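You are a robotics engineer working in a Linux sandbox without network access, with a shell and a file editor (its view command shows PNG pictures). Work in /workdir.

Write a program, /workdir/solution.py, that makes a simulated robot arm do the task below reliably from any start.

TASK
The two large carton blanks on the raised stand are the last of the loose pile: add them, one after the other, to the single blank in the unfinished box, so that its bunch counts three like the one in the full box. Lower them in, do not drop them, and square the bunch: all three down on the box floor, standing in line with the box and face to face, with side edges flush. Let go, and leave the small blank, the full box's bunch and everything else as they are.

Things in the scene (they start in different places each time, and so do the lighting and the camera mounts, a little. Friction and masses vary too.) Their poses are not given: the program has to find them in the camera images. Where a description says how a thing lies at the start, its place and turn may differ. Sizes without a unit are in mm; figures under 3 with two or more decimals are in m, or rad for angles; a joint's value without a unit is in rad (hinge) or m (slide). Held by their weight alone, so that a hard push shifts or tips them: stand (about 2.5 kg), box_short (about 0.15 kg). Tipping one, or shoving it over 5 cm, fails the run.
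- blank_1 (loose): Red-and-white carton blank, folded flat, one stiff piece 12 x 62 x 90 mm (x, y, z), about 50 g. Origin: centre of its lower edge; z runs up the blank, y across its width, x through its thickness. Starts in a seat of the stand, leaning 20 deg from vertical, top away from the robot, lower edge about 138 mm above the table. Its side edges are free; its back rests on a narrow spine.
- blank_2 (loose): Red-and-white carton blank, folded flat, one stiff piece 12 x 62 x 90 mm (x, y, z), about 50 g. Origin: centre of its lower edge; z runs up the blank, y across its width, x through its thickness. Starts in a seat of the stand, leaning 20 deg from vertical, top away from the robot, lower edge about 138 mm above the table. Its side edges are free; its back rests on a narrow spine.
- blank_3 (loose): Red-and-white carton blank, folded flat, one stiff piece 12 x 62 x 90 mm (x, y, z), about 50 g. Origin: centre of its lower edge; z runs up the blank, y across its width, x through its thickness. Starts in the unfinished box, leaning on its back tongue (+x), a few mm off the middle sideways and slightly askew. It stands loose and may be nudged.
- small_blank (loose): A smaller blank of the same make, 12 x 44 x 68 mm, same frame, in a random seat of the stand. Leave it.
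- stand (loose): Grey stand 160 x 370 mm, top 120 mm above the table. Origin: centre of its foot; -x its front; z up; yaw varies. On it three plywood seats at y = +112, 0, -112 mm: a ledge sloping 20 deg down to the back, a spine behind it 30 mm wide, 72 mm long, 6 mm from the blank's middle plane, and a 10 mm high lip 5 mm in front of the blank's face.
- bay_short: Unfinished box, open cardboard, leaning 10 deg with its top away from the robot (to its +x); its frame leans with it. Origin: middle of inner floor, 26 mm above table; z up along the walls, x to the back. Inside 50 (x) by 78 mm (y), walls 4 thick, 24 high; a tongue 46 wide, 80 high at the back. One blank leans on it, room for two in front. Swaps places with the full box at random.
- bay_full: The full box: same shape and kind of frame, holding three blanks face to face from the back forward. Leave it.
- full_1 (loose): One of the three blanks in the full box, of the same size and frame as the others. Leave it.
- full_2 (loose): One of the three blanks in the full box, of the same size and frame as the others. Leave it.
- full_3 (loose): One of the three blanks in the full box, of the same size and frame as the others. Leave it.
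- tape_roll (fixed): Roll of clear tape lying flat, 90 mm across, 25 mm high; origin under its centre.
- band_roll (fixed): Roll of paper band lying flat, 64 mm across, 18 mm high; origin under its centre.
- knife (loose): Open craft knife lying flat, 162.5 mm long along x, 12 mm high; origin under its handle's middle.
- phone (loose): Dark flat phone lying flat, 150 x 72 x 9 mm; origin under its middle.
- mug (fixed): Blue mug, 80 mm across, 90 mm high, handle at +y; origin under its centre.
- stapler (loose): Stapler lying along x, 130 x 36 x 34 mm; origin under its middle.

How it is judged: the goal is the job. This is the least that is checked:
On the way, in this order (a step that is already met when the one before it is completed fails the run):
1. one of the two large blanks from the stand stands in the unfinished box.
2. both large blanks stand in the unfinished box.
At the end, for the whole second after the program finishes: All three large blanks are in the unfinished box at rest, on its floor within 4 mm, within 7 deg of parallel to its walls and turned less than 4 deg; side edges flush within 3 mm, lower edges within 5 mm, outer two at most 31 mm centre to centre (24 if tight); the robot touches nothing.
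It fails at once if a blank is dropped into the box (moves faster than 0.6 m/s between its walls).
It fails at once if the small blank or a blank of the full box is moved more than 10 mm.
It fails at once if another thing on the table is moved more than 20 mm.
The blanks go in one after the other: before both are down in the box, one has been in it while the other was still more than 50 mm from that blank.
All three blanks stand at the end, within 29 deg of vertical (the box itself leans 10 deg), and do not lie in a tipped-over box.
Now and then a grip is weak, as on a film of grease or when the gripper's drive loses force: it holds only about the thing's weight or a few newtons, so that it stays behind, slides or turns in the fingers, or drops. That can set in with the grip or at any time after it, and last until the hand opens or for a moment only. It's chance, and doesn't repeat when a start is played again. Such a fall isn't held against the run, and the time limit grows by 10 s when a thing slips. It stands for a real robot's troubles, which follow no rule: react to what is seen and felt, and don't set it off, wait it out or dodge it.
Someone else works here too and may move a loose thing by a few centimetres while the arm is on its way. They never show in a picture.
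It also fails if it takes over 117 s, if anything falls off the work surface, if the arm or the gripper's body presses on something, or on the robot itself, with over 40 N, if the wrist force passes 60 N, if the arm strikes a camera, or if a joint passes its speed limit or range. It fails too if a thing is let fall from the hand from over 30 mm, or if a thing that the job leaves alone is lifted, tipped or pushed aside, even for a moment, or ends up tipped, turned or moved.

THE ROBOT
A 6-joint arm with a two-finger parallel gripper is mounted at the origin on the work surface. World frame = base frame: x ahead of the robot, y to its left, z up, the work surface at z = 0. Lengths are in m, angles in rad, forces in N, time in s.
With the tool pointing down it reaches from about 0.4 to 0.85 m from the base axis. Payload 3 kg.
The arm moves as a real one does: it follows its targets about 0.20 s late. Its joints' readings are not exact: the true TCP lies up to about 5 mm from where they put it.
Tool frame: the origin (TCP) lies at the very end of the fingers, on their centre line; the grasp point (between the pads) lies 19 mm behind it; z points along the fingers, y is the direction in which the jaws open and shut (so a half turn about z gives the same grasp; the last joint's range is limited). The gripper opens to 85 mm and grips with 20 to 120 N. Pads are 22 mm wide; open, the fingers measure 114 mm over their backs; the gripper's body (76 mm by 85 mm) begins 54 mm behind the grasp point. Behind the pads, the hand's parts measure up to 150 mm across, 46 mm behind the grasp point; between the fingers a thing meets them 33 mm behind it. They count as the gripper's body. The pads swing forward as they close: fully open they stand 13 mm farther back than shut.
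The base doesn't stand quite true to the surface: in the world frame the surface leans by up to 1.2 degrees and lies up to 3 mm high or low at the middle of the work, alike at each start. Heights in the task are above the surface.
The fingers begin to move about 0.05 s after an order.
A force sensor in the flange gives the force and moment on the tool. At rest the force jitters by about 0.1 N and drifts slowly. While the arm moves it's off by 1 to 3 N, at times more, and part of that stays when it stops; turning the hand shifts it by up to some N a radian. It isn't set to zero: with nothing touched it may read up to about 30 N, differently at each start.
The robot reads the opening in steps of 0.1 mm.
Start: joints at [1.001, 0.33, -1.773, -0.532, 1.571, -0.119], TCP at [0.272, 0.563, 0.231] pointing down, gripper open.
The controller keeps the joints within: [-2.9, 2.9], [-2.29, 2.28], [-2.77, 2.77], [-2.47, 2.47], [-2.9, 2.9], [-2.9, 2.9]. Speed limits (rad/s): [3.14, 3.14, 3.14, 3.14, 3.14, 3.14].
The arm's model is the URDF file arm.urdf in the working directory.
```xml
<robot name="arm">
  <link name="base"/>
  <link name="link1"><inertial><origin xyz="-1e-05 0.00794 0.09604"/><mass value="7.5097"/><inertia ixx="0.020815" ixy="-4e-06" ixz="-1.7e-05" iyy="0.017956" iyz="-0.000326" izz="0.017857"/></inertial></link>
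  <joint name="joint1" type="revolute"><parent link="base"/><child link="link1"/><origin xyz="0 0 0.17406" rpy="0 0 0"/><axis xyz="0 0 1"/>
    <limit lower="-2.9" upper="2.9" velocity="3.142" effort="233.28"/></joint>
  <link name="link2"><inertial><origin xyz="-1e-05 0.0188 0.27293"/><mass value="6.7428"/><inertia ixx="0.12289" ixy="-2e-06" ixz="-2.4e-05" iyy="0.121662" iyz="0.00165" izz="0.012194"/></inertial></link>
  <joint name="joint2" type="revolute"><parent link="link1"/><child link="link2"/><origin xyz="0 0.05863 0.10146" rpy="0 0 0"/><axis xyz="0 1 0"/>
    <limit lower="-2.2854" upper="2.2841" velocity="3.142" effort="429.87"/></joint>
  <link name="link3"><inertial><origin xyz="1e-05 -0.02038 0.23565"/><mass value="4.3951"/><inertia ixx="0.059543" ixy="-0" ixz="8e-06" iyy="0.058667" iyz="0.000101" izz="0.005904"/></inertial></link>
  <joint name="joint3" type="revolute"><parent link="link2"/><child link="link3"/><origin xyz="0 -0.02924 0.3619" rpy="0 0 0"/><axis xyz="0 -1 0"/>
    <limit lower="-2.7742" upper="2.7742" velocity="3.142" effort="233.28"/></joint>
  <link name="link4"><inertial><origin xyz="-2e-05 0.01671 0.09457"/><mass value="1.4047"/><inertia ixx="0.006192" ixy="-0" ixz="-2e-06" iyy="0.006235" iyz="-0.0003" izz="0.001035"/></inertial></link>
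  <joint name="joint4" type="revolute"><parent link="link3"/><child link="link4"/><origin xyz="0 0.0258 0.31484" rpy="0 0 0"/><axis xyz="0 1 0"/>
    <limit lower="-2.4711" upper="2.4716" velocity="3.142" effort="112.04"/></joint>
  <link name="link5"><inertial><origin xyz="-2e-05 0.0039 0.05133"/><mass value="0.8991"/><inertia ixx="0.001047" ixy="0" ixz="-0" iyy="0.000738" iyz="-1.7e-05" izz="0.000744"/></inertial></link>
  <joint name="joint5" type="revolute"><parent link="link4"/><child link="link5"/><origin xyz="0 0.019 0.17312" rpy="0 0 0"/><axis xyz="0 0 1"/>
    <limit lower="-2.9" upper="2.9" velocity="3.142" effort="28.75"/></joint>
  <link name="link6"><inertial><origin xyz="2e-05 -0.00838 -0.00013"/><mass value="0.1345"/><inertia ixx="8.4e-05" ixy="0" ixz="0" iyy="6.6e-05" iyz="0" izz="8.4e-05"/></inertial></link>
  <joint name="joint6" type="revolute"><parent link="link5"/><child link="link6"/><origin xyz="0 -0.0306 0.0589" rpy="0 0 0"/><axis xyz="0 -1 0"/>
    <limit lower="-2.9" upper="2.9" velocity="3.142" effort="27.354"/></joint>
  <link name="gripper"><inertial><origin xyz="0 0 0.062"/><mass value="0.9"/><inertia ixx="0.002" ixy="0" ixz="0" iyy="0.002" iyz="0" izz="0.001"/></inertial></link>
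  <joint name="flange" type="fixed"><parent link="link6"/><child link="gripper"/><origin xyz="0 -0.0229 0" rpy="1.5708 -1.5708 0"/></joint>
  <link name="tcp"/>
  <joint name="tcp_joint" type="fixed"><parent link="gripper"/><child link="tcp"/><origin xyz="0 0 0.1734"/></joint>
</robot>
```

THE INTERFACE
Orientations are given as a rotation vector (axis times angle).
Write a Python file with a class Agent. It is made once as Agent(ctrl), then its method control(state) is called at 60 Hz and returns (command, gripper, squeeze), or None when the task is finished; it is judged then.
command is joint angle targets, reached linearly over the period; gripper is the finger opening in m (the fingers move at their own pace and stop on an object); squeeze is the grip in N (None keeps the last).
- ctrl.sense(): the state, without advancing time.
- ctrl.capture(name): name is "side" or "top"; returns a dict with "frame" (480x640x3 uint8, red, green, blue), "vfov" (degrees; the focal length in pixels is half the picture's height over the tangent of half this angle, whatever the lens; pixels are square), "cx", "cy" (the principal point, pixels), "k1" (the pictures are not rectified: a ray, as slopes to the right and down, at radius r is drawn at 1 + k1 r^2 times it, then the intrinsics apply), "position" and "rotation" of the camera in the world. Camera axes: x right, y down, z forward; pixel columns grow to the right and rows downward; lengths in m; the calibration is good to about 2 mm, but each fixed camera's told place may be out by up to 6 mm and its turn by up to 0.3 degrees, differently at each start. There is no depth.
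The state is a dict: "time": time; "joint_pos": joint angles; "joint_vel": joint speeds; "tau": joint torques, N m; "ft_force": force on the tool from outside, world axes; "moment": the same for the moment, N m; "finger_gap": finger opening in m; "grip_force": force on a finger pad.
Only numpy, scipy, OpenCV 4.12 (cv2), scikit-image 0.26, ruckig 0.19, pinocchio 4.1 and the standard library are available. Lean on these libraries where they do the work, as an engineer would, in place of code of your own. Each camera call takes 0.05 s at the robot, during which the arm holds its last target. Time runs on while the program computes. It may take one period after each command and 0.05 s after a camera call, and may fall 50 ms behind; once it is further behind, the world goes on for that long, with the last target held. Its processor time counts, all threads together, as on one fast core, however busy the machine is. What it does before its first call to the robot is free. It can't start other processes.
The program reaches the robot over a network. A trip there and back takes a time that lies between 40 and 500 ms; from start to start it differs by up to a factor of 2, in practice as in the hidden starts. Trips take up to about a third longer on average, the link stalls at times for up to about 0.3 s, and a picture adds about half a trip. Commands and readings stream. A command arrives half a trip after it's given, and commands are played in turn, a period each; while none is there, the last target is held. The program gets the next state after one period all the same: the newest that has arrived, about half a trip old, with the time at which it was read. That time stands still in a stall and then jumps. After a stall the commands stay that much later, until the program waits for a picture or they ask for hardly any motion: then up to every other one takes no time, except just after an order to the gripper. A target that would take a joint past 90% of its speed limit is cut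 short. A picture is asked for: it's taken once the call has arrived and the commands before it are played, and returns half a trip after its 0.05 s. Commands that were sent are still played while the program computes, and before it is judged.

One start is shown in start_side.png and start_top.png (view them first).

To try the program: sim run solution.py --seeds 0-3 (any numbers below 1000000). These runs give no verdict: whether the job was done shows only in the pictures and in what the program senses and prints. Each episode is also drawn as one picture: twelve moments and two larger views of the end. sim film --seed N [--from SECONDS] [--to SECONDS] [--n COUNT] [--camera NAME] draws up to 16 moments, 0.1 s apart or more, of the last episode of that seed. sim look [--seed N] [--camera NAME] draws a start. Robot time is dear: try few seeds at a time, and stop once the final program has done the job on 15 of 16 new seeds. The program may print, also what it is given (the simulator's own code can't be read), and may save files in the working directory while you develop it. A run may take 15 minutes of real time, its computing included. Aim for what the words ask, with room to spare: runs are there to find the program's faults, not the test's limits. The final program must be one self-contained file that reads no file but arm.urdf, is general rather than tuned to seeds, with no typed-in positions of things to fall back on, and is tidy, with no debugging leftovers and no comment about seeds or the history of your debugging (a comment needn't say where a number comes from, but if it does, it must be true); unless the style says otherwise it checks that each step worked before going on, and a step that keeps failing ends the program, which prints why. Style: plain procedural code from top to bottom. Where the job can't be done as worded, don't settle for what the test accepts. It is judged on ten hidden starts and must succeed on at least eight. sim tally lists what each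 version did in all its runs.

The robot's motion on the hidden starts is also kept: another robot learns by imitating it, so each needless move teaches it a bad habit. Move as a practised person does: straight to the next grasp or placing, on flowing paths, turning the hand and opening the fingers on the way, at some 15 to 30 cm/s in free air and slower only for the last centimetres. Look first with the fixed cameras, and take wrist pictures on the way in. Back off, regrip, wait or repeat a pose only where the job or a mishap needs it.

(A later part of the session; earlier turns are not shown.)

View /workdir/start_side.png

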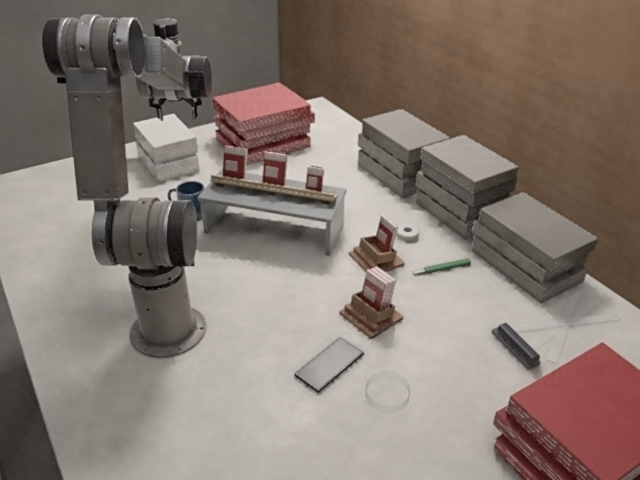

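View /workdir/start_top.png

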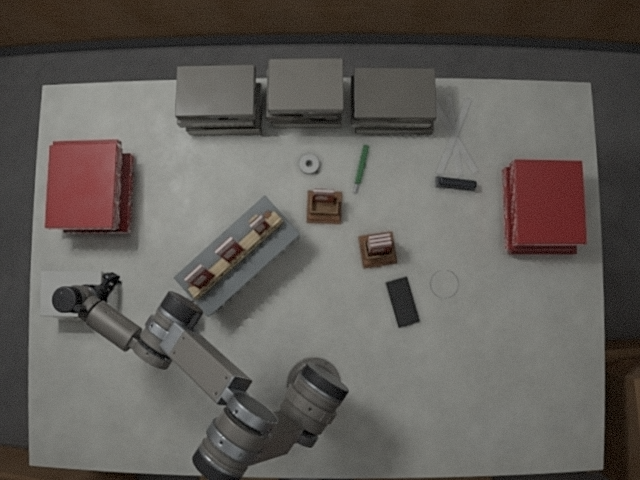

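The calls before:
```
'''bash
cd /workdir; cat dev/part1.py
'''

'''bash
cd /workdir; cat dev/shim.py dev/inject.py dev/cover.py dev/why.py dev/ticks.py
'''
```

```text
"""Add the two large blanks on the stand to the unfinished box and square the bunch.

Seeing: every thing is a small solid model. The models are drawn as a camera would see them and
moved until drawing and picture agree. One Kalman filter holds the things' poses together with the
errors of the cameras, the joints and the surface, so hand and things are measured in one frame.

Handling: a blank is gripped by its side edges, with the pads clear of its back so that it can be
laid against the bunch. It is lowered to the box floor, slid back and let go. At the end the pads
close once over all three blanks, which makes their side edges flush.
"""
from collections import deque
from copy import deepcopy
from itertools import product
from types import SimpleNamespace

import cv2
import numpy as np
import pinocchio as pin

cv2.setNumThreads(1)

MM = 0.001
DEG = np.pi / 180
RATE = 60
ARM = pin.buildModelFromUrdf("arm.urdf")
ARM_DATA = ARM.createData()


class GiveUp(Exception):
    """A step cannot be done; the message says why."""


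# ---------------------------------------------------------------- poses and kinematics

def pose(x=0.0, y=0.0, z=0.0, roll=0.0, pitch=0.0, yaw=0.0):
    T = np.eye(4)
    T[:3, :3] = pin.rpy.rpyToMatrix(roll, pitch, yaw)
    T[:3, 3] = x, y, z
    return T


def coordinates(T):
    """x, y, z, roll, pitch and yaw of a pose."""
    return np.r_[T[:3, 3], pin.rpy.matrixToRpy(T[:3, :3])]


def inv(T):
    return np.linalg.inv(T)


def apply(T, points):
    return np.asarray(points) @ T[:3, :3].T + T[:3, 3]


def between(a, b, share):
    """The pose a share of the way from a to b, along a straight line."""
    T = a.copy()
    T[:3, :3] = a[:3, :3] @ pin.exp3(share * pin.log3(a[:3, :3].T @ b[:3, :3]))
    T[:3, 3] += share * (b[:3, 3] - a[:3, 3])
    return T


def link_pose(q, link="tcp"):
    pin.framesForwardKinematics(ARM, ARM_DATA, q)
    return ARM_DATA.oMf[ARM.getFrameId(link)].homogeneous.copy()


def solve_joints(T, q):
    """Joint angles near q that put the TCP at T, or None if there are none within the limits."""
    for _ in range(60):
        error = pin.log6(pin.SE3(inv(link_pose(q)) @ T)).vector
        if np.linalg.norm(error) < 1e-5:
            return q if np.all(np.abs(q) < ARM.upperPositionLimit - 0.05) else None
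        J = pin.computeFrameJacobian(ARM, ARM_DATA, q, ARM.getFrameId("tcp"))
        step = np.linalg.solve(J.T @ J + 1e-5 * np.eye(6), J.T @ error)
        q = q + step * min(1.0, 0.2 / np.abs(step).max())
    return None


# ---------------------------------------------------------------- solid models
# A mesh is a list of flat convex faces (material, corners, outward normal); sizes are given in mm.
# The material None hides what is behind it, and its pixels are left out of every comparison.

SEAT_PITCH = 112 * MM
SEAT = pose(z=138 * MM, pitch=20 * DEG)      # the middle seat, in the stand's frame
SEATS = [pose(y=i * SEAT_PITCH) @ SEAT for i in (1, 0, -1)]
BAY = pose(z=26 * MM, pitch=10 * DEG)        # a box's leaning frame, seen from under its plinth
THICK, WIDE, TALL = 12 * MM, 62 * MM, 90 * MM
BAY_FRONT, BAY_BACK, BAY_SIDE = -25 * MM, 25 * MM, 39 * MM
PAINT = {"red": (100, 40, 37), "white": (170, 165, 160), "wood": (85, 60, 45), "card": (105, 80, 60),
         "ply": (130, 112, 82), "grey": (88, 89, 92), "black": (25, 25, 25), "pad": (35, 35, 35),
         "table": (130, 130, 130)}


def prism(material, outline, low, high, axis, T=np.eye(4)):
    """A convex outline drawn out along an axis."""
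    a, b = (apply(T, np.insert(np.asarray(outline, float), axis, h, axis=1) * MM) for h in (low, high))
    centre = (a + b).mean(axis=0) / 2
    mesh = []
    for corners in [a, b] + [np.array([a[i - 1], a[i], b[i], b[i - 1]]) for i in range(len(a))]:
        normal = pin.skew(corners[1] - corners[0]) @ (corners[2] - corners[1])
        normal /= np.linalg.norm(normal)
        outward = normal @ (corners[0] - centre) > 0
        mesh.append((material, corners, normal) if outward else (material, corners[::-1], -normal))
    return mesh


def block(material, x, y, z, T=np.eye(4)):
    return prism(material, [(x[0], y[0]), (x[1], y[0]), (x[1], y[1]), (x[0], y[1])], *z, 2, T)


def drum(material, radius, low, high, axis, centre=(0, 0), T=np.eye(4)):
    angles = np.arange(14) * 2 * np.pi / 14
    return prism(material, centre + radius * np.c_[np.cos(angles), np.sin(angles)], low, high, axis, T)


def bar(a, b, thick, wide, over, T):
    """A link of the gripper, reaching a little over its joints a and b in the y-z plane."""
    along = (b - a) / np.linalg.norm(b - a)
    across = np.array([-along[1], along[0]]) * thick / 2
    a, b = a - over * along, b + over * along
    return prism("black", [a + across, b + across, b - across, a - across], -wide / 2, wide / 2, 0, T)


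def blank_mesh(wide=62, tall=90, T=np.eye(4)):
    y, z = (-wide / 2, wide / 2), (0, tall)
    mesh = block("red", (-6, -4), y, z, T) + block("white", (-4, 4), y, z, T) + block("red", (4, 6), y, z, T)
    band = block("white", (-6.4, -6), y, (0.81 * tall, 0.99 * tall), T)
    label = block("white", (-6.4, -6), (-0.182 * wide, 0.396 * wide), (0.307 * tall, 0.619 * tall), T)
    seam = block("white", (6, 6.2), (0.27 * wide, 0.33 * wide), (0.05 * tall, 0.87 * tall), T)
    return mesh + [face for face in band + label + seam if abs(face[2] @ T[:3, 0]) > 0.9]


def slot(place):
    """Pose, in the bay's frame, of a blank in a tight bunch; place 0 is at the back."""
    return pose(x=BAY_BACK - (place + 0.5) * THICK)


def box_mesh(blanks=0):
    mesh = block("wood", (-52.4, 52.4), (-55, 55), (0, 8.7)) + block("wood", (-41, -28), (-50, 50), (8.7, 22.2))
    mesh += block("wood", (-30, 26.5), (-52, 52), (8.7, 19))
    mesh += block("card", (-25, 25), (-39, 39), (-4, 0), BAY) + block("card", (25, 29), (-23, 23), (24, 80), BAY)
    for side in (-1, 1):
        mesh += block("card", (25 * side, 29 * side), (-43, 43), (-4, 24), BAY)
        mesh += block("card", (-25, 25), (39 * side, 43 * side), (-4, 24), BAY)
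    for place in range(blanks):
        mesh += blank_mesh(T=BAY @ slot(place))
    return mesh


def stand_mesh():
    mesh = block("grey", (-80, 80), (-185, 185), (110, 120))
    mesh += block(None, (-62, 10), (-178, 178), (120, 120.3))     # where the ledge's shadow falls
    mesh += block("ply", (-19, 25), (-174, 174), (-7, 0.5), SEAT)
    mesh += block("ply", (-19, -11), (-174, 174), (0.5, 10.5), SEAT)
    for side in (-1, 1):
        mesh += block("grey", (-74, 74), (168.6 * side, 180.8 * side), (0, 110))
    for i in (-1, 0, 1):
        mesh += block("wood", (-15, 35), (150 * i - 11, 150 * i + 11), (120, 132))
        mesh += block("ply", (6, 14), (112 * i - 15, 112 * i + 15), (0.5, 72.5), SEAT)
    return mesh


def hand_mesh(gap):
    """The gripper in the tool frame, its linkage set for the given opening."""
    flange = pose(z=-173.4 * MM)
    mesh = drum("black", 36.7, 0, 44.6, 2, T=flange)
    mesh += block("black", (-15, 15), (-34.8, 34.8), (44.6, 75), flange)
    mesh += block("black", (-16.5, 16.5), (-30, 30), (75, 95), flange)
    half = gap / MM / 2
    swing = np.arcsin((half - 5.7) / 57.5)
    driver, inner = np.array([30.6, 65.7]), np.array([13.2, 71.7])
    elbow = driver + 31.8 * np.array([np.cos(0.57 - swing), np.sin(0.57 - swing)])
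    knuckle = inner + 57.5 * np.array([np.sin(swing), np.cos(swing)])
    heel = knuckle + (18, -6.5)
    for T in (flange, flange @ pose(yaw=np.pi)):
        mesh += bar(driver, elbow, 8.6, 9, 0, T) + bar(elbow, heel, 11, 24, 3.4, T)
        mesh += bar(inner, knuckle, 12, 22, 3, T) + bar(knuckle + (0, 2), heel, 12.5, 11.3, 0, T)
        mesh += block("black", (-7.3, 7.3), (half + 6.1, half + 12.7), knuckle[1] + (0, 36.5), T)
        mesh += block("pad", (-11, 11), (half, half + 6.1), knuckle[1] + np.array([7, 44.5]), T)
    return mesh


LINK_MESHES = {
    "link2": block(None, (-80, 80), (-40, 110), (-80, 430)),
    "link3": (block(None, (-48, 48), (-65, 5), (0, 300)) + drum(None, 68, -110, 10, 1)
              + drum(None, 53, -103, 26, 1, (0, 315))),
    "link4": drum("metal", 33.5, 59, 172, 2, (0, 19)) + drum(None, 53, -5, 38, 1),
    "link5": (drum("cap", 30.4, 28.5, 64, 1, (0, 58.9)) + drum("metal", 33, -52.5, 28.5, 1, (0, 58.9))
              + drum("metal", 31, 0, 27.3, 2)),
}


# ---------------------------------------------------------------- the scene and its uncertainty
# Every body has a pose in its parent's frame and six slots in the covariance. The body "joints" is
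# the exception: its six values are the offsets of the joint readings, and the links are its children.

def spread(x, y, z, roll, pitch, yaw):
    """Standard deviations of a pose, given in mm and degrees."""
    return np.array([x * MM, y * MM, z * MM, roll * DEG, pitch * DEG, yaw * DEG])


LOOSE_BLANKS = ("left blank", "right blank")
WRIST = ["link4", "link5", "tcp"]
ON_TABLE = spread(30, 30, 0.3, 0.1, 0.1, 10)
IN_SEAT = spread(0.6, 10, 0.5, 0.1, 0.4, 0.5)
BACK_IN_SEAT = spread(2.5, 10, 1, 0.5, 2, 2)
IN_BOX = spread(1.5, 4, 0.3, 0.1, 1, 2)
IN_HAND = spread(6, 0.3, 15, 0.15, 12, 0.4)
FALLEN = spread(20, 20, 20, 15, 15, 15)
LINK_PLAY = spread(0.5, 0.5, 0.5, 0.1, 0.1, 0.1)
NUDGED = spread(1.5, 1.5, 0, 0, 0, 1)


def put(scene, name, parent, T, sigma, mesh=None):
    """Add a body, or give a known one a new parent, pose and uncertainty."""
    if name not in scene.bodies:
        n = len(scene.cov)
        scene.bodies[name] = SimpleNamespace(slots=slice(n, n + 6), mesh=[])
        scene.cov = np.pad(scene.cov, (0, 6))
    body = scene.bodies[name]
    body.parent, body.pose, body.mesh = parent, T, mesh or body.mesh
    scene.cov[body.slots] = scene.cov[:, body.slots] = 0
    loosen(scene, name, sigma)


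def loosen(scene, name, sigma):
    slots = scene.bodies[name].slots
    scene.cov[slots, slots] += np.diag(np.square(sigma))


def set_arm(scene, state):
    scene.q = state["joint_pos"]
    for link, mesh in {**LINK_MESHES, "tcp": hand_mesh(state["finger_gap"])}.items():
        put(scene, link, "joints", np.eye(4), LINK_PLAY, mesh)


def family(scene, name):
    """A body and the blanks that it holds."""
    return [name] + [child for child, body in scene.bodies.items() if body.parent == name]


def world(scene, name):
    body = scene.bodies[name]
    if body.parent is None:
        return body.pose
    if body.parent == "joints":
        return link_pose(scene.q + scene.bodies["joints"].pose, name) @ body.pose
    return world(scene, body.parent) @ body.pose


def twist_map(scene, name):
    """The twist of a body, in the world frame, that a change of the filter's state gives."""
    body, joints = scene.bodies[name], scene.bodies["joints"]
    A = np.zeros((6, len(scene.cov)))
    if body.parent == "joints":
        A[:, joints.slots] = pin.computeFrameJacobian(ARM, ARM_DATA, scene.q + joints.pose,
                                                      ARM.getFrameId(name), pin.WORLD)
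    elif body.parent:
        A = twist_map(scene, body.parent)
    A[:, body.slots] += pin.SE3(world(scene, name)).action
    return A


def correct(scene, change):
    for name, body in scene.bodies.items():
        step = change[body.slots]
        body.pose = body.pose + step if name == "joints" else body.pose @ pin.exp6(step).homogeneous


def constrain(scene, name, other, expected, sigma):
    """Tell the filter a body's pose in another's frame; an infinite sigma leaves an axis free."""
    T = world(scene, other) @ expected
    axes = np.isfinite(sigma)
    H = (pin.SE3(inv(T)).action @ (twist_map(scene, name) - twist_map(scene, other)))[axes]
    gain = scene.cov @ H.T @ inv(H @ scene.cov @ H.T + np.diag(sigma[axes] ** 2))
    correct(scene, -gain @ coordinates(inv(T) @ world(scene, name))[axes])
    scene.cov = scene.cov - gain @ H @ scene.cov


# ---------------------------------------------------------------- drawing the scene

TO_OPPONENT = np.array([[0.3, 0.59, 0.11], [1, -1, 0], [0.5, 0.5, -1]], np.float32)
# Brightness is sharp but noisy, colour is blurred but clean: channels, blur in pixels, noise.
CHANNELS = ((slice(0, 1), 0.8, 12.0), (slice(1, 3), 1.9, 3.5))


def make_view(camera, shot):
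    """A rectified picture as brightness, red against green, and yellow against blue."""
    height, width = shot["frame"].shape[:2]
    focal = height / 2 / np.tan(shot["vfov"] * DEG / 2)
    K = np.array([[focal, 0, shot["cx"]], [0, focal, shot["cy"]], [0, 0, 1]])
    maps = cv2.initUndistortRectifyMap(K, np.array([shot["k1"], 0, 0, 0]), None, K, (width, height), cv2.CV_32FC1)
    image = cv2.remap(shot["frame"].astype(np.float32), *maps, cv2.INTER_CUBIC)
    return SimpleNamespace(camera=camera, K=K, size=(width, height), image=cv2.transform(image, TO_OPPONENT))


def project(scene, view, points):
    p = apply(inv(world(scene, view.camera)), points) @ view.K.T
    return p[..., :2] / p[..., 2:]


def back_project(scene, view, pixels, height):
    """Where pixels lie, in the surface's x and y, if they show things at the given height."""
    T = inv(world(scene, "surface")) @ world(scene, view.camera)
    rays = np.c_[pixels, np.ones(len(pixels))] @ inv(view.K).T @ T[:3, :3].T
    return T[:2, 3] + rays[:, :2] * (height - T[2, 3]) / rays[:, 2:]


def corners_of(scene, names):
    return np.vstack([apply(world(scene, name), np.vstack([face[1] for face in scene.bodies[name].mesh if face[0]]))
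                      for name in names])


def window(scene, view, names, margin):
    """Left, top, right and bottom of the part of the picture that holds the bodies."""
    pixels = project(scene, view, corners_of(scene, names))
    low = np.clip(np.floor(pixels.min(axis=0)) - margin, 0, np.subtract(view.size, 8))
    high = np.clip(np.ceil(pixels.max(axis=0)) + margin, low + 8, view.size)
    return np.r_[low, high].astype(int)


def render(scene, view, names, roi, fine):
    """Draw bodies with fine x fine samples a pixel; face number 0 is the background."""
    width, height = (roi[2:] - roi[:2]) * fine
    K = np.array([[fine, 0, (0.5 - roi[0]) * fine - 0.5], [0, fine, (0.5 - roi[1]) * fine - 0.5], [0, 0, 1]]) @ view.K
    to_ray, to_camera = inv(K), inv(world(scene, view.camera))
    number, nearness = np.zeros((height, width), int), np.zeros((height, width), np.float32)
    columns, rows = np.arange(width, dtype=np.float32), np.arange(height, dtype=np.float32)[:, None]
    faces = [(None, "table")]
    for name in names:
        mesh = scene.bodies[name].mesh
        if not mesh:
            continue
        T = to_camera @ world(scene, name)
        points = apply(T, np.vstack([face[1] for face in mesh]))
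        pixels = (points / points[:, 2:] @ K.T)[:, :2]
        first = np.cumsum([0] + [len(face[1]) for face in mesh])
        low = np.maximum(np.ceil(np.minimum.reduceat(pixels, first[:-1])), 0).astype(int)
        high = np.minimum(np.floor(np.maximum.reduceat(pixels, first[:-1])) + 1, (width, height)).astype(int)
        normals = np.array([face[2] for face in mesh]) @ T[:3, :3].T
        offsets = np.sum(normals * points[first[:-1]], axis=1)
< truncated lines 343-414 >
...ke)) - alike / alike.sum(axis=1))   # one material, similar colours
    owners = sorted({name for name, _ in faces[1:]})
    owner = np.array([0] + [owners.index(name) for name, _ in faces[1:]])
    pixel, face_a, face_b, nearer, flow = edge_samples(drawing, view.K[0, 0])
    n = 6 * len(owners)
    information, gradient = np.zeros((n, n)), np.zeros(n)
    for channels, lens_blur, noise in CHANNELS:
        seen, sigma = image[..., channels], float(np.hypot(lens_blur, soft))
        depth = seen.shape[2]
        behind = background(seen, ~grow(share[..., 0] < 1, int(1.4 + lens_blur + soft)), 1.5 + soft / 2)
        wanted = ((blur(seen, soft) if soft else seen) - blur(behind * share[..., :1], sigma))[used]
        A = blur(share, sigma)[used][:, 1:]
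        residual = np.zeros_like(wanted)
        for _ in range(3):
            weight = 1 / (1 + np.sum(residual ** 2, axis=1, keepdims=True) / noise ** 2)
            solver = inv((A * weight).T @ A + ridge).astype(np.float32)
            colours = solver @ (A.T @ (wanted * weight))
            residual = wanted - A @ colours
        left, right = (np.where(face[:, None] > 0, colours[face - 1], behind.reshape(-1, depth)[pixel])
                       for face in (face_a, face_b))
        index = (pixel * depth * n + owner[nearer] * 6)[:, None, None] + np.arange(depth)[:, None] * n + np.arange(6)
        J = np.bincount(index.ravel(), ((left - right)[:, :, None] * flow[:, None, :]).ravel(), seen.size * n)
        J = blur(J.reshape(*used.shape, depth * n).astype(np.float32), sigma)[used]
        weighted = (J * weight / (1.5 * noise * sigma) ** 2).reshape(-1, n).astype(float)
        information += weighted.T @ (J - A @ (solver @ (A.T @ (J * weight)))).reshape(-1, n)
        gradient += weighted.T @ residual.ravel()
    to_camera, camera = pin.SE3(inv(world(scene, view.camera))).action, twist_map(scene, view.camera)
    chain = np.vstack([to_camera @ (twist_map(scene, name) - camera) for name in owners])
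    return chain.T @ (information + information.T) @ chain / 2, chain.T @ gradient


def refine(scene, jobs, softs=(2, 1, 1, 0, 0, 0)):
    """Iterated Kalman update, from blurred to sharp. A job is a view and the bodies to compare in it."""
    prior = inv(scene.cov)
    change = np.zeros(len(prior))
    for soft in softs:
        parts = [compare(scene, view, names, soft) for view, names in jobs]
        information = prior + sum(part[0] for part in parts)
        step = np.linalg.solve(information, sum(part[1] for part in parts) - prior @ change)
        correct(scene, step)
        change += step
    scene.cov = inv(information)


# ---------------------------------------------------------------- coarse search

SEEN, WELL_SEEN = 0.45, 0.7      # least correlations: for a thing where it is expected, and for a lost one


def tones(image):
    """Brightness and colour in a form that shade changes little."""
    level = np.maximum(image[..., :1], 0) + 20
    return np.dstack([0.2 * np.log(level), image[..., 1:] / level])


def match(scene, view, names, reach, hidden_by=()):
    """Best correlation of the bodies, in their usual colours, within reach pixels, and the shift to it."""
    roi = window(scene, view, names, 3)
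    drawing = render(scene, view, [*names, *hidden_by], roi, 2)
    paint = np.float32([PAINT.get(material, PAINT["grey"]) for _, material in drawing.faces])
    painted = drawing.share @ (paint @ TO_OPPONENT.T)
    template = tones(np.dstack([blur(painted[..., channels], sigma) for channels, sigma, _ in CHANNELS]))
    own, other = (drawing.share[..., [name in group for name, _ in drawing.faces]].sum(axis=2)
                  for group in (names, hidden_by))
    mask = (grow(own > 0.5, 1) & (other < 0.25)).astype(np.float32)
    if mask.sum() < 40:
        return 0.0, np.zeros(2)
    low, high = np.maximum(roi[:2] - reach, 0), np.minimum(roi[2:] + reach, view.size)
    scores = cv2.matchTemplate(tones(view.image[low[1]:high[1], low[0]:high[0]]), template,
                               cv2.TM_CCOEFF_NORMED, mask=mask)
    _, score, _, best = cv2.minMaxLoc(np.nan_to_num(scores, posinf=0))
    return score, low + best - roi[:2]


def search(scene, view, name, guesses, reach, sigma, hidden_by=()):
    """Move a body to the guess that matches best, shifted as the match says along the axes that
    sigma leaves free, and forget what was known of its pose. Returns the correlation."""
    body, trials = scene.bodies[name], []
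    for guess in guesses:
        body.pose = guess
        trials.append((*match(scene, view, family(scene, name), reach, hidden_by), guess))
    score, shift, body.pose = max(trials, key=lambda trial: trial[0])
    centre = corners_of(scene, [name]).mean(axis=0)
    J = (project(scene, view, centre + MM * world(scene, name)[:3, :3].T) - project(scene, view, centre)).T / MM
    cov = np.diag(sigma[:3] ** 2)
    offset = cov @ J.T @ np.linalg.solve(J @ cov @ J.T + 0.3 * np.eye(2), shift)
    put(scene, name, body.parent, body.pose @ pose(*offset), sigma)
    return score


def turns(T, most, step):
    return [T @ pose(yaw=angle * DEG) for angle in np.arange(-most, most + 1, step)]


def others(scene, name):
    return [other for other in scene.bodies if other not in family(scene, name)]


def follow(scene, view, name):
    """Find the stand or a box again if someone has moved it. Returns the correlation."""
    group, rest = family(scene, name), others(scene, name)
    in_place = match(scene, view, group, 1, rest)[0]
    if in_place > max(SEEN, match(scene, view, group, 30, rest)[0] - 0.03):
        loosen(scene, name, NUDGED)
        return in_place
    before, cov = scene.bodies[name].pose, scene.cov.copy()
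    score = search(scene, view, name, turns(before, 20, 5), 30, ON_TABLE, rest)
    if score < max(SEEN, in_place + 0.03):
        scene.bodies[name].pose, scene.cov = before, cov
        return in_place
    print(f"The {name} has been moved.")
    refine(scene, [(view, group)], (2, 2, 2, 1))
    return match(scene, view, group, 1, rest)[0]


def see_box(scene, view):
    """Bring the unfinished box's rough pose up to date, and return the job for its fine fit."""
    if follow(scene, view, "box") < SEEN:
        raise GiveUp("I have lost sight of the unfinished box")
    return view, family(scene, "box")


def within_reach(scene, point):
    """Whether a point of the surface lies in the ring before the robot in which the arm works."""
    x, y, _ = apply(world(scene, "surface"), [*point, 0])
    return 0.25 < np.hypot(x, y) < 0.85 and abs(y) < 2 * x


def warm_patches(scene, top):
    """Outlines on the surface of the brown and red patches within the arm's reach, as rotated
    rectangles, with their pixels."""
    image = blur(top.image, 1)
    warmth = (image[..., 1] / 2 + image[..., 2]) / (image[..., 0] + 20)
    work = project(scene, top, apply(world(scene, "surface"), [(0.2, 0.3, 0), (-0.2, -0.3, 0)])).astype(int)
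    (u0, v0), (u1, v1) = work.min(axis=0), work.max(axis=0)
    warm = warmth - np.median(warmth[v0:v1, u0:u1]) > 0.11
    count, number, stats, _ = cv2.connectedComponentsWithStats(warm.astype(np.uint8))
    patches = []
    for i in range(1, count):
        if stats[i, cv2.CC_STAT_AREA] > 400:
            pixels = np.argwhere(number == i)[:, ::-1]
            centre, size, _ = cv2.minAreaRect(np.float32(back_project(scene, top, pixels, 0.02)))
            if within_reach(scene, centre):
                patches.append(SimpleNamespace(centre=centre, short=min(size), long=max(size), pixels=pixels))
    return patches


def find_boxes(scene, top, side, patches):
    """Add the two boxes; the full one is that which looks more like three blanks than like one."""
    patches = [patch for patch in patches if 0.08 < patch.short and patch.long < 0.2]
    if len(patches) != 2:
        raise GiveUp(f"I see {len(patches)} boxes, not two")
    meshes, found = {count: box_mesh(count) for count in (1, 3)}, []
    for patch in patches:
        poses, scores = {}, {}
        for count, mesh in meshes.items():
            put(scene, "box", "surface", np.eye(4), ON_TABLE, mesh)
            scores[count] = search(scene, top, "box", turns(pose(*patch.centre), 48, 8), 8, ON_TABLE)
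            scores[count] += match(scene, side, ["box"], 10)[0]
            poses[count] = scene.bodies["box"].pose
        found.append((scores[3] - scores[1], poses))
    unfinished, full = sorted(found, key=lambda item: item[0])
    put(scene, "box", "surface", unfinished[1][1], ON_TABLE, box_mesh())
    put(scene, "full box", "surface", full[1][3], ON_TABLE, meshes[3])
    put(scene, "back blank", "box", BAY @ slot(0), IN_BOX, blank_mesh())


def find_stand(scene, top, side, patches):
    """Add the stand, found by its plywood ledge, and its blanks; the small one looks least like a large one."""
    patches = [patch for patch in patches if patch.short < 0.16 and 0.3 < patch.long < 0.48]
    if len(patches) != 1:
        raise GiveUp("I cannot make out the stand")
    points = back_project(scene, top, patches[0].pixels, SEAT[2, 3])
    along = np.linalg.svd(points - points.mean(axis=0), full_matrices=False)[2][0]
    yaw = np.arctan(-along[0] / along[1])
    put(scene, "stand", "surface", np.eye(4), ON_TABLE, stand_mesh())
    search(scene, top, "stand", [pose(*points.mean(axis=0), yaw=yaw)], 12, ON_TABLE)
    seats, smallness = list(SEATS), []
    large, small = blank_mesh(), blank_mesh(44, 68)
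    for seat in seats:
        scores = []
        for mesh in (small, large):
            put(scene, "small blank", "stand", seat, IN_SEAT, mesh)
            scores.append(match(scene, top, ["small blank"], 4)[0] + match(scene, side, ["small blank"], 10)[0])
        smallness.append(scores[0] - scores[1])
    put(scene, "small blank", "stand", seats.pop(int(np.argmax(smallness))), IN_SEAT, small)
    for name, seat in zip(LOOSE_BLANKS, seats):
        put(scene, name, "stand", seat, IN_SEAT, large)


def survey(shots, state):
    """Build the scene from a first picture of each camera."""
    scene = SimpleNamespace(bodies={}, cov=np.zeros((0, 0)))
    put(scene, "joints", None, np.zeros(6), np.full(6, 0.0035))
    put(scene, "surface", None, pose(x=0.55), spread(0.01, 0.01, 2, 0.7, 0.7, 0.001))
    for camera, shot in shots.items():
        put(scene, camera, None, pin.SE3(pin.exp3(shot["rotation"]), shot["position"]).homogeneous,
            spread(4, 4, 4, 0.18, 0.18, 0.18))
    set_arm(scene, state)
    top, side = (make_view(camera, shots[camera]) for camera in ("top", "side"))
    patches = warm_patches(scene, top)
    find_boxes(scene, top, side, patches)
    find_stand(scene, top, side, patches)
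    jobs = [(view, family(scene, name)) for view in (top, side) for name in ("stand", "box", "full box")]
    refine(scene, jobs + [(top, WRIST)], (3, 3, 2, 2, 1, 0, 0))
    for name in ("stand", "box", "full box", *LOOSE_BLANKS):
        if max(match(scene, view, family(scene, name), 1)[0] for view in (top, side)) < SEEN:
            raise GiveUp(f"the {name} does not look as it should")
    return scene


def free_seats(scene, name):
    """The seats that no blank but the named one is in."""
    taken = [scene.bodies[other].pose[1, 3] for other in family(scene, "stand")[1:] if other != name]
    return [seat for seat in SEATS if all(abs(seat[1, 3] - y) > WIDE for y in taken)]


def find_in_seat(scene, view, name):
    """Look for a blank in the free seats. Returns whether it stands in one."""
    put(scene, name, "stand", SEAT, BACK_IN_SEAT)
    return search(scene, view, name, free_seats(scene, name), 10, BACK_IN_SEAT, others(scene, name)) > WELL_SEEN


def find_in_box(scene, views, name, place):
    """Look for a blank standing before the bunch. Returns whether the box looks more like that than not."""
    bunch = [other for other in family(scene, "box") if other != name]
    without = sum(match(scene, view, bunch, 1)[0] for view in views)
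    trials = []
    for gap in np.arange(0, slot(place)[0, 3] - THICK / 2 - BAY_FRONT, 5 * MM):
        for y in (-6 * MM, 0, 6 * MM):
            put(scene, name, "box", BAY @ slot(place) @ pose(x=-gap, y=y, pitch=gap / TALL), IN_BOX)
            trials.append((sum(match(scene, view, bunch + [name], 1)[0] for view in views), scene.bodies[name].pose))
    score, T = max(trials, key=lambda trial: trial[0])
    put(scene, name, "box", T, 3 * IN_BOX)
    return score > without


def stray_red(scene, top, name):
    """The middle pixel of the largest red patch within reach that no known thing explains, or None."""
    roi = np.r_[0, 0, top.size]
    drawing = render(scene, top, ["back blank", *(n for n in ("full box", "small blank", *LOOSE_BLANKS) if n != name)],
                     roi, 1)
    known = np.array([material in ("red", "white") for _, material in drawing.faces])[drawing.number]
    image = blur(top.image, 1)
    red = (image[..., 1] - 0.7 * image[..., 2]) / (image[..., 0] + 20) > 0.09
    _, _, stats, middles = cv2.connectedComponentsWithStats((red & ~grow(known, 2)).astype(np.uint8))
    patches = [(area, i) for i, area in enumerate(stats[:, cv2.CC_STAT_AREA])
               if 40 < area < 1500 and within_reach(scene, back_project(scene, top, middles[i:i + 1], 0)[0])]
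    return middles[max(patches)[1]] if patches else None


def find_fallen(scene, top, side, name):
    """Look for a blank that lies or leans anywhere. Returns whether it was found."""
    pixel = stray_red(scene, top, name)
    if pixel is None:
        return False
    rest, centred, trials = others(scene, name), pose(z=-TALL / 2), []
    for height in (0.007, 0.05, 0.095, 0.14):
        x, y = back_project(scene, top, [pixel], height)[0]
        for pitch in (90, -90) if height < 0.01 else (75, -75, 45, -45):
            put(scene, name, "surface", np.eye(4), FALLEN)
            guesses = [T @ pose(pitch=pitch * DEG) @ centred for T in turns(pose(x, y, height), 170, 20)]
            score = search(scene, top, name, guesses, 7, FALLEN)
            trials.append((score + match(scene, side, [name], 9, rest)[0], scene.bodies[name].pose))
    fits = []
    for _, guess in sorted(trials, key=lambda trial: -trial[0])[:4]:
        fit = deepcopy(scene)
        put(fit, name, "surface", guess, FALLEN)
        refine(fit, [(top, [name]), (side, [name])], (3, 3, 2, 2, 2, 1, 1, 1, 0, 0))
        fits.append(([match(fit, view, [name], 0, rest)[0] for view in (top, side)], fit))
    scores, fit = max(fits, key=lambda item: sum(item[0]))
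    scene.bodies, scene.cov = fit.bodies, fit.cov
    DEBUG(scene, 'fallen', name, [f[0] for f in fits])
    return scores[0] > WELL_SEEN


def find_mug(scene, top):
    """Add the blue mug, the one piece of clutter that is tall enough to be in the arm's way."""
    image = blur(top.image, 4)
    blueness = -image[..., 2] / (image[..., 0] + 20)
    pixel = cv2.minMaxLoc(blueness)[3]
    put(scene, "mug", "surface", pose(*back_project(scene, top, [pixel], 0.045)[0]), ON_TABLE)
```

```text


import pickle, copy
np.set_printoptions(precision=1, suppress=True, linewidth=170)
LOG = dict(ticks=[], shots=[], snaps=[])
U = spread(1, 1, 1, 1, 1, 1)
def DEBUG(scene, tag, name, score=None, slip=None):
    t = LOG['ticks'][-1][0]['time'] if LOG['ticks'] else 0
    LOG['snaps'].append((tag, name, len(LOG['shots']), {n: (b.parent, b.pose.copy()) for n, b in scene.bodies.items()}, scene.q, scene.cov.copy()))
    if tag == 'held': print(f'{t:.1f} held', round(score, 2), 'slip', slip / U, 'bay', coordinates(in_bay(scene, name)) / U); return
    if tag == 'fetch': print(f'{t:.1f} fetch {score:.2f}', coordinates(inv(world(scene,'tcp')) @ world(scene, name) @ GRASP) / U, 'stand', coordinates(scene.bodies['stand'].pose)[[0,1,5]] / U[[0,1,5]], 'box', coordinates(scene.bodies['box'].pose)[[0,1,5]] / U[[0,1,5]]); return
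    if tag == 'fallen': print(f'{t:.1f} fallen', np.round(score,2).tolist(), coordinates(world(scene,name)@pose(z=.045,pitch=-np.pi/2))/U); return
    if tag == 'regrasp': print('regrasp', coordinates(score.grasp)/U, score.seat[1,3], score.over_blank, score.over_seat); return
    if tag.startswith('seated'): print(tag, coordinates(inv(world(scene,'stand')@SEAT)@world(scene,name))/U); return
    if tag == 'end':
        for n in family(scene, 'box')[1:]: print(f'{t:.1f} end', n, coordinates(in_bay(scene, n)) / U)
        print('box', coordinates(scene.bodies['box'].pose) / U); return
    print(f'{t:.1f}', tag, coordinates(in_bay(scene, name)) / U, 'hand', coordinates(inv(GRASP) @ inv(inv(world(scene,'tcp'))@world(scene,name))) / U, 'box', coordinates(scene.bodies['box'].pose)[[0,1,5]] / U[[0,1,5]])
class Spy:
    def __init__(s, c): s.c = c
    def sense(s): return s.c.sense()
    def capture(s, n):
        d = s.c.capture(n); LOG['shots'].append((n, d, s.c.sense())); return d
Base = Agent
class Agent(Base):
    def __init__(s, c): Base.__init__(s, Spy(c))
    def control(s, st):
        LOG['ticks'].append([st, None]); r = None
        try: r = Base.control(s, st)
        finally:
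            LOG['ticks'][-1][1] = r
            if r is None:
                g=np.array([t[0]['grip_force'] for t in LOG['ticks'] if abs(t[0]['finger_gap']-.0617)<.0006]); print('weak ticks',(g<10).sum(),'of',len(g))
                f = f"data/r_{abs(LOG['shots'][0][1]['position'][0]) * 1e5:.0f}.pkl"; print(f); pickle.dump(LOG, open(f, 'wb'))
        return r

PLAN = {'32713': ('drop', 0, 1.5), '30890': ('drop', 1, 2.6), '32022': ('drop', 0, 0.65), '33429': ('move', .03, -.02, 8),
        '31146': ('drop', 0, 3.9), '32060': ('drop', 1, 1.0), '34749': ('drop', 0, 1.9), '30787': ('move', -.03, .03, -10), '34019': ('drop', 1, 1.4), '32019': ('drop', 0, 1.1)}
ST = dict(n=-1, t=None, prev=OPEN, until=-1)
def plan_now(): return PLAN.get(f"{abs(LOG['shots'][0][1]['position'][0]) * 1e5:.0f}", ('none',))
_carry = carry
def carry(*a):
    ST['n'] += 1; ST['t'] = len(LOG['ticks'])
    p = plan_now()
    if p[0] == 'move' and ST['n'] == 0:
        b = a[1].bodies['box']; b.pose = b.pose @ pose(p[1], p[2], yaw=p[3] * DEG)
    if p[0] == 'move' and ST['n'] == 0:
        b = a[1].bodies['stand']; b.pose = b.pose @ pose(p[2], p[1], yaw=p[3] * DEG / 2)
    return (yield from _carry(*a))
_command = command
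def command(robot):
    r = _command(robot); p = plan_now()
    if p[0] == 'drop' and ST['n'] == p[1] and 0 <= (len(LOG['ticks']) - ST['t']) / 60 - p[2] < 0.3 and r[1] == SHUT:
        return r[0], 0.0645, r[2]
    return r
import sys,time,pickle; sys.path.insert(0,'dev')
from ov import scene_of,last,U
src=open('dev/part1.py').read()+open('dev/part2.py').read(); exec(src); DEBUG=lambda *a:None
from multiprocessing import Pool
for a in (.5,-.5,2.): print(a,solve_joints(pose(.5,0,.2,yaw=a)@POINT_DOWN,np.array([0,.3,-1.8,-.5,1.57,-a]))[5],np.arctan2(*(pose(.5,0,.2,yaw=a)@POINT_DOWN)[:2,1]*(-1,-1)))
def one(r):
    L=pickle.load(open(f'data/r_{r}.pkl','rb')); s=L['snaps'][0]; sc=scene_of(L,s); find_mug(sc,last(L,2,'top'))
    rng=np.random.default_rng(int(r)); out=[]; name='left blank'
    a=sc.bodies['stand'].pose@pose(-.13,.1); b=sc.bodies['box'].pose
    while len(out)<14:
        p=a[:2,3]+(b[:2,3]-a[:2,3])*rng.uniform(0,1.1)+rng.normal(0,.06,2); up=rng.choice([1,-1])
        put(sc,name,'surface',pose(*p,.006,yaw=rng.uniform(-np.pi,np.pi))@pose(pitch=up*np.pi/2)@pose(z=-.045),FALLEN)
        if clearance(sc,apply(world(sc,name),outline_points(blank_mesh()))+[0,0,.002],name)<0: continue
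        t=time.process_time()
        try: w=choose_regrasp(sc,name); res='proper' if w.facing[0,0]>0 else 'reversed'
        except GiveUp: res='none'
        out.append((int(up),res,time.process_time()-t))
    return out,coordinates(world(sc,'mug'))[:2]
with Pool(4) as p: R=p.map(one,['32713','30890','32022','33429','32060','34749','30787','32019'])
from collections import Counter
print(Counter(o[:2] for r in R for o in r[0]),max(o[2] for r in R for o in r[0])); print([r[1]*1000 for r in R])
import sys,time,pickle; sys.path.insert(0,'dev')
from ov import scene_of,last,U
src=open('dev/part1.py').read()+open('dev/part2.py').read(); exec(src); DEBUG=lambda *a:None
shapes = {link: outline_points(mesh) for link, mesh in LINK_MESHES.items()}
shapes["tcp"] = outline_points(hand_mesh(NARROW) + hand_mesh(WIDE))
def why(sc,T,name):
    c=[clearance(sc, apply(P, shapes["tcp"]), name) for P in (T, T @ ABOVE, pose(z=0.06) @ T)]
    if min(c)<0: return f'h{int(np.argmin(c))}:{min(c)*1000:.0f}'
    r=reach_for(sc,T,shapes,name); return 'ik' if r is None else f'{r[1]*1000:.0f}'
for r in ['32713','30890','32022','33429']:
    L=pickle.load(open(f'data/r_{r}.pkl','rb')); sc=scene_of(L,L['snaps'][0]); find_mug(sc,last(L,2,'top')); name='left blank'
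    for seat in free_seats(sc,name): print(r,'seat',(world(sc,'stand')@seat)[:2,3]*1000,{l:why(sc,world(sc,'stand')@seat@grasp_at(l*DEG,.062),name) for l in (25,40,50,60,70,77,-20,-30,-40)})
for yaw in range(-180,180,30):
    put(sc,name,'surface',pose(-.05,-.6,.006,yaw=yaw*DEG-.88)@pose(pitch=np.pi/2)@pose(z=-.045),FALLEN)
    print(yaw,{l:why(sc,world(sc,name)@grasp_at(l*DEG,.062),name) for l in (25,40,50,60,70,77)})
print()
for k in ('stand','box','full box','mug'): sc.bodies[k].pose=pose(1,1)
for r in (.42,.5,.58,.66):
  print(r)
  for yaw in range(-180,180,30):
    put(sc,name,'surface',pose(r-.55,0,.006,yaw=yaw*DEG)@pose(pitch=np.pi/2)@pose(z=-.045),FALLEN)
    print('  ',yaw,{l:why(sc,world(sc,name)@grasp_at(l*DEG,.062),name) for l in (40,50,60,65)})
import sys,pickle; sys.path.insert(0,'dev')
from part1 import *
np.set_printoptions(precision=1,suppress=True,linewidth=190)
L=pickle.load(open(f'data/r_{sys.argv[1]}.pkl','rb')); a,b=map(float,sys.argv[2:4]); k=int(sys.argv[4]) if len(sys.argv)>4 else 3
f0=None
for st,r in L['ticks'][::k]:
    if a<=st['time']<=b and r is not None:
        if f0 is None: f0=st['ft_force']
        print(f"{st['time']:.2f}",'cmd',link_pose(r[0])[:3,3]*1000,'is',link_pose(st['joint_pos'])[:3,3]*1000,'F',st['ft_force']-f0,f"gap {r[1]*1000:.0f} {st['finger_gap']*1000:.1f} {st['grip_force']:.1f}")
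```

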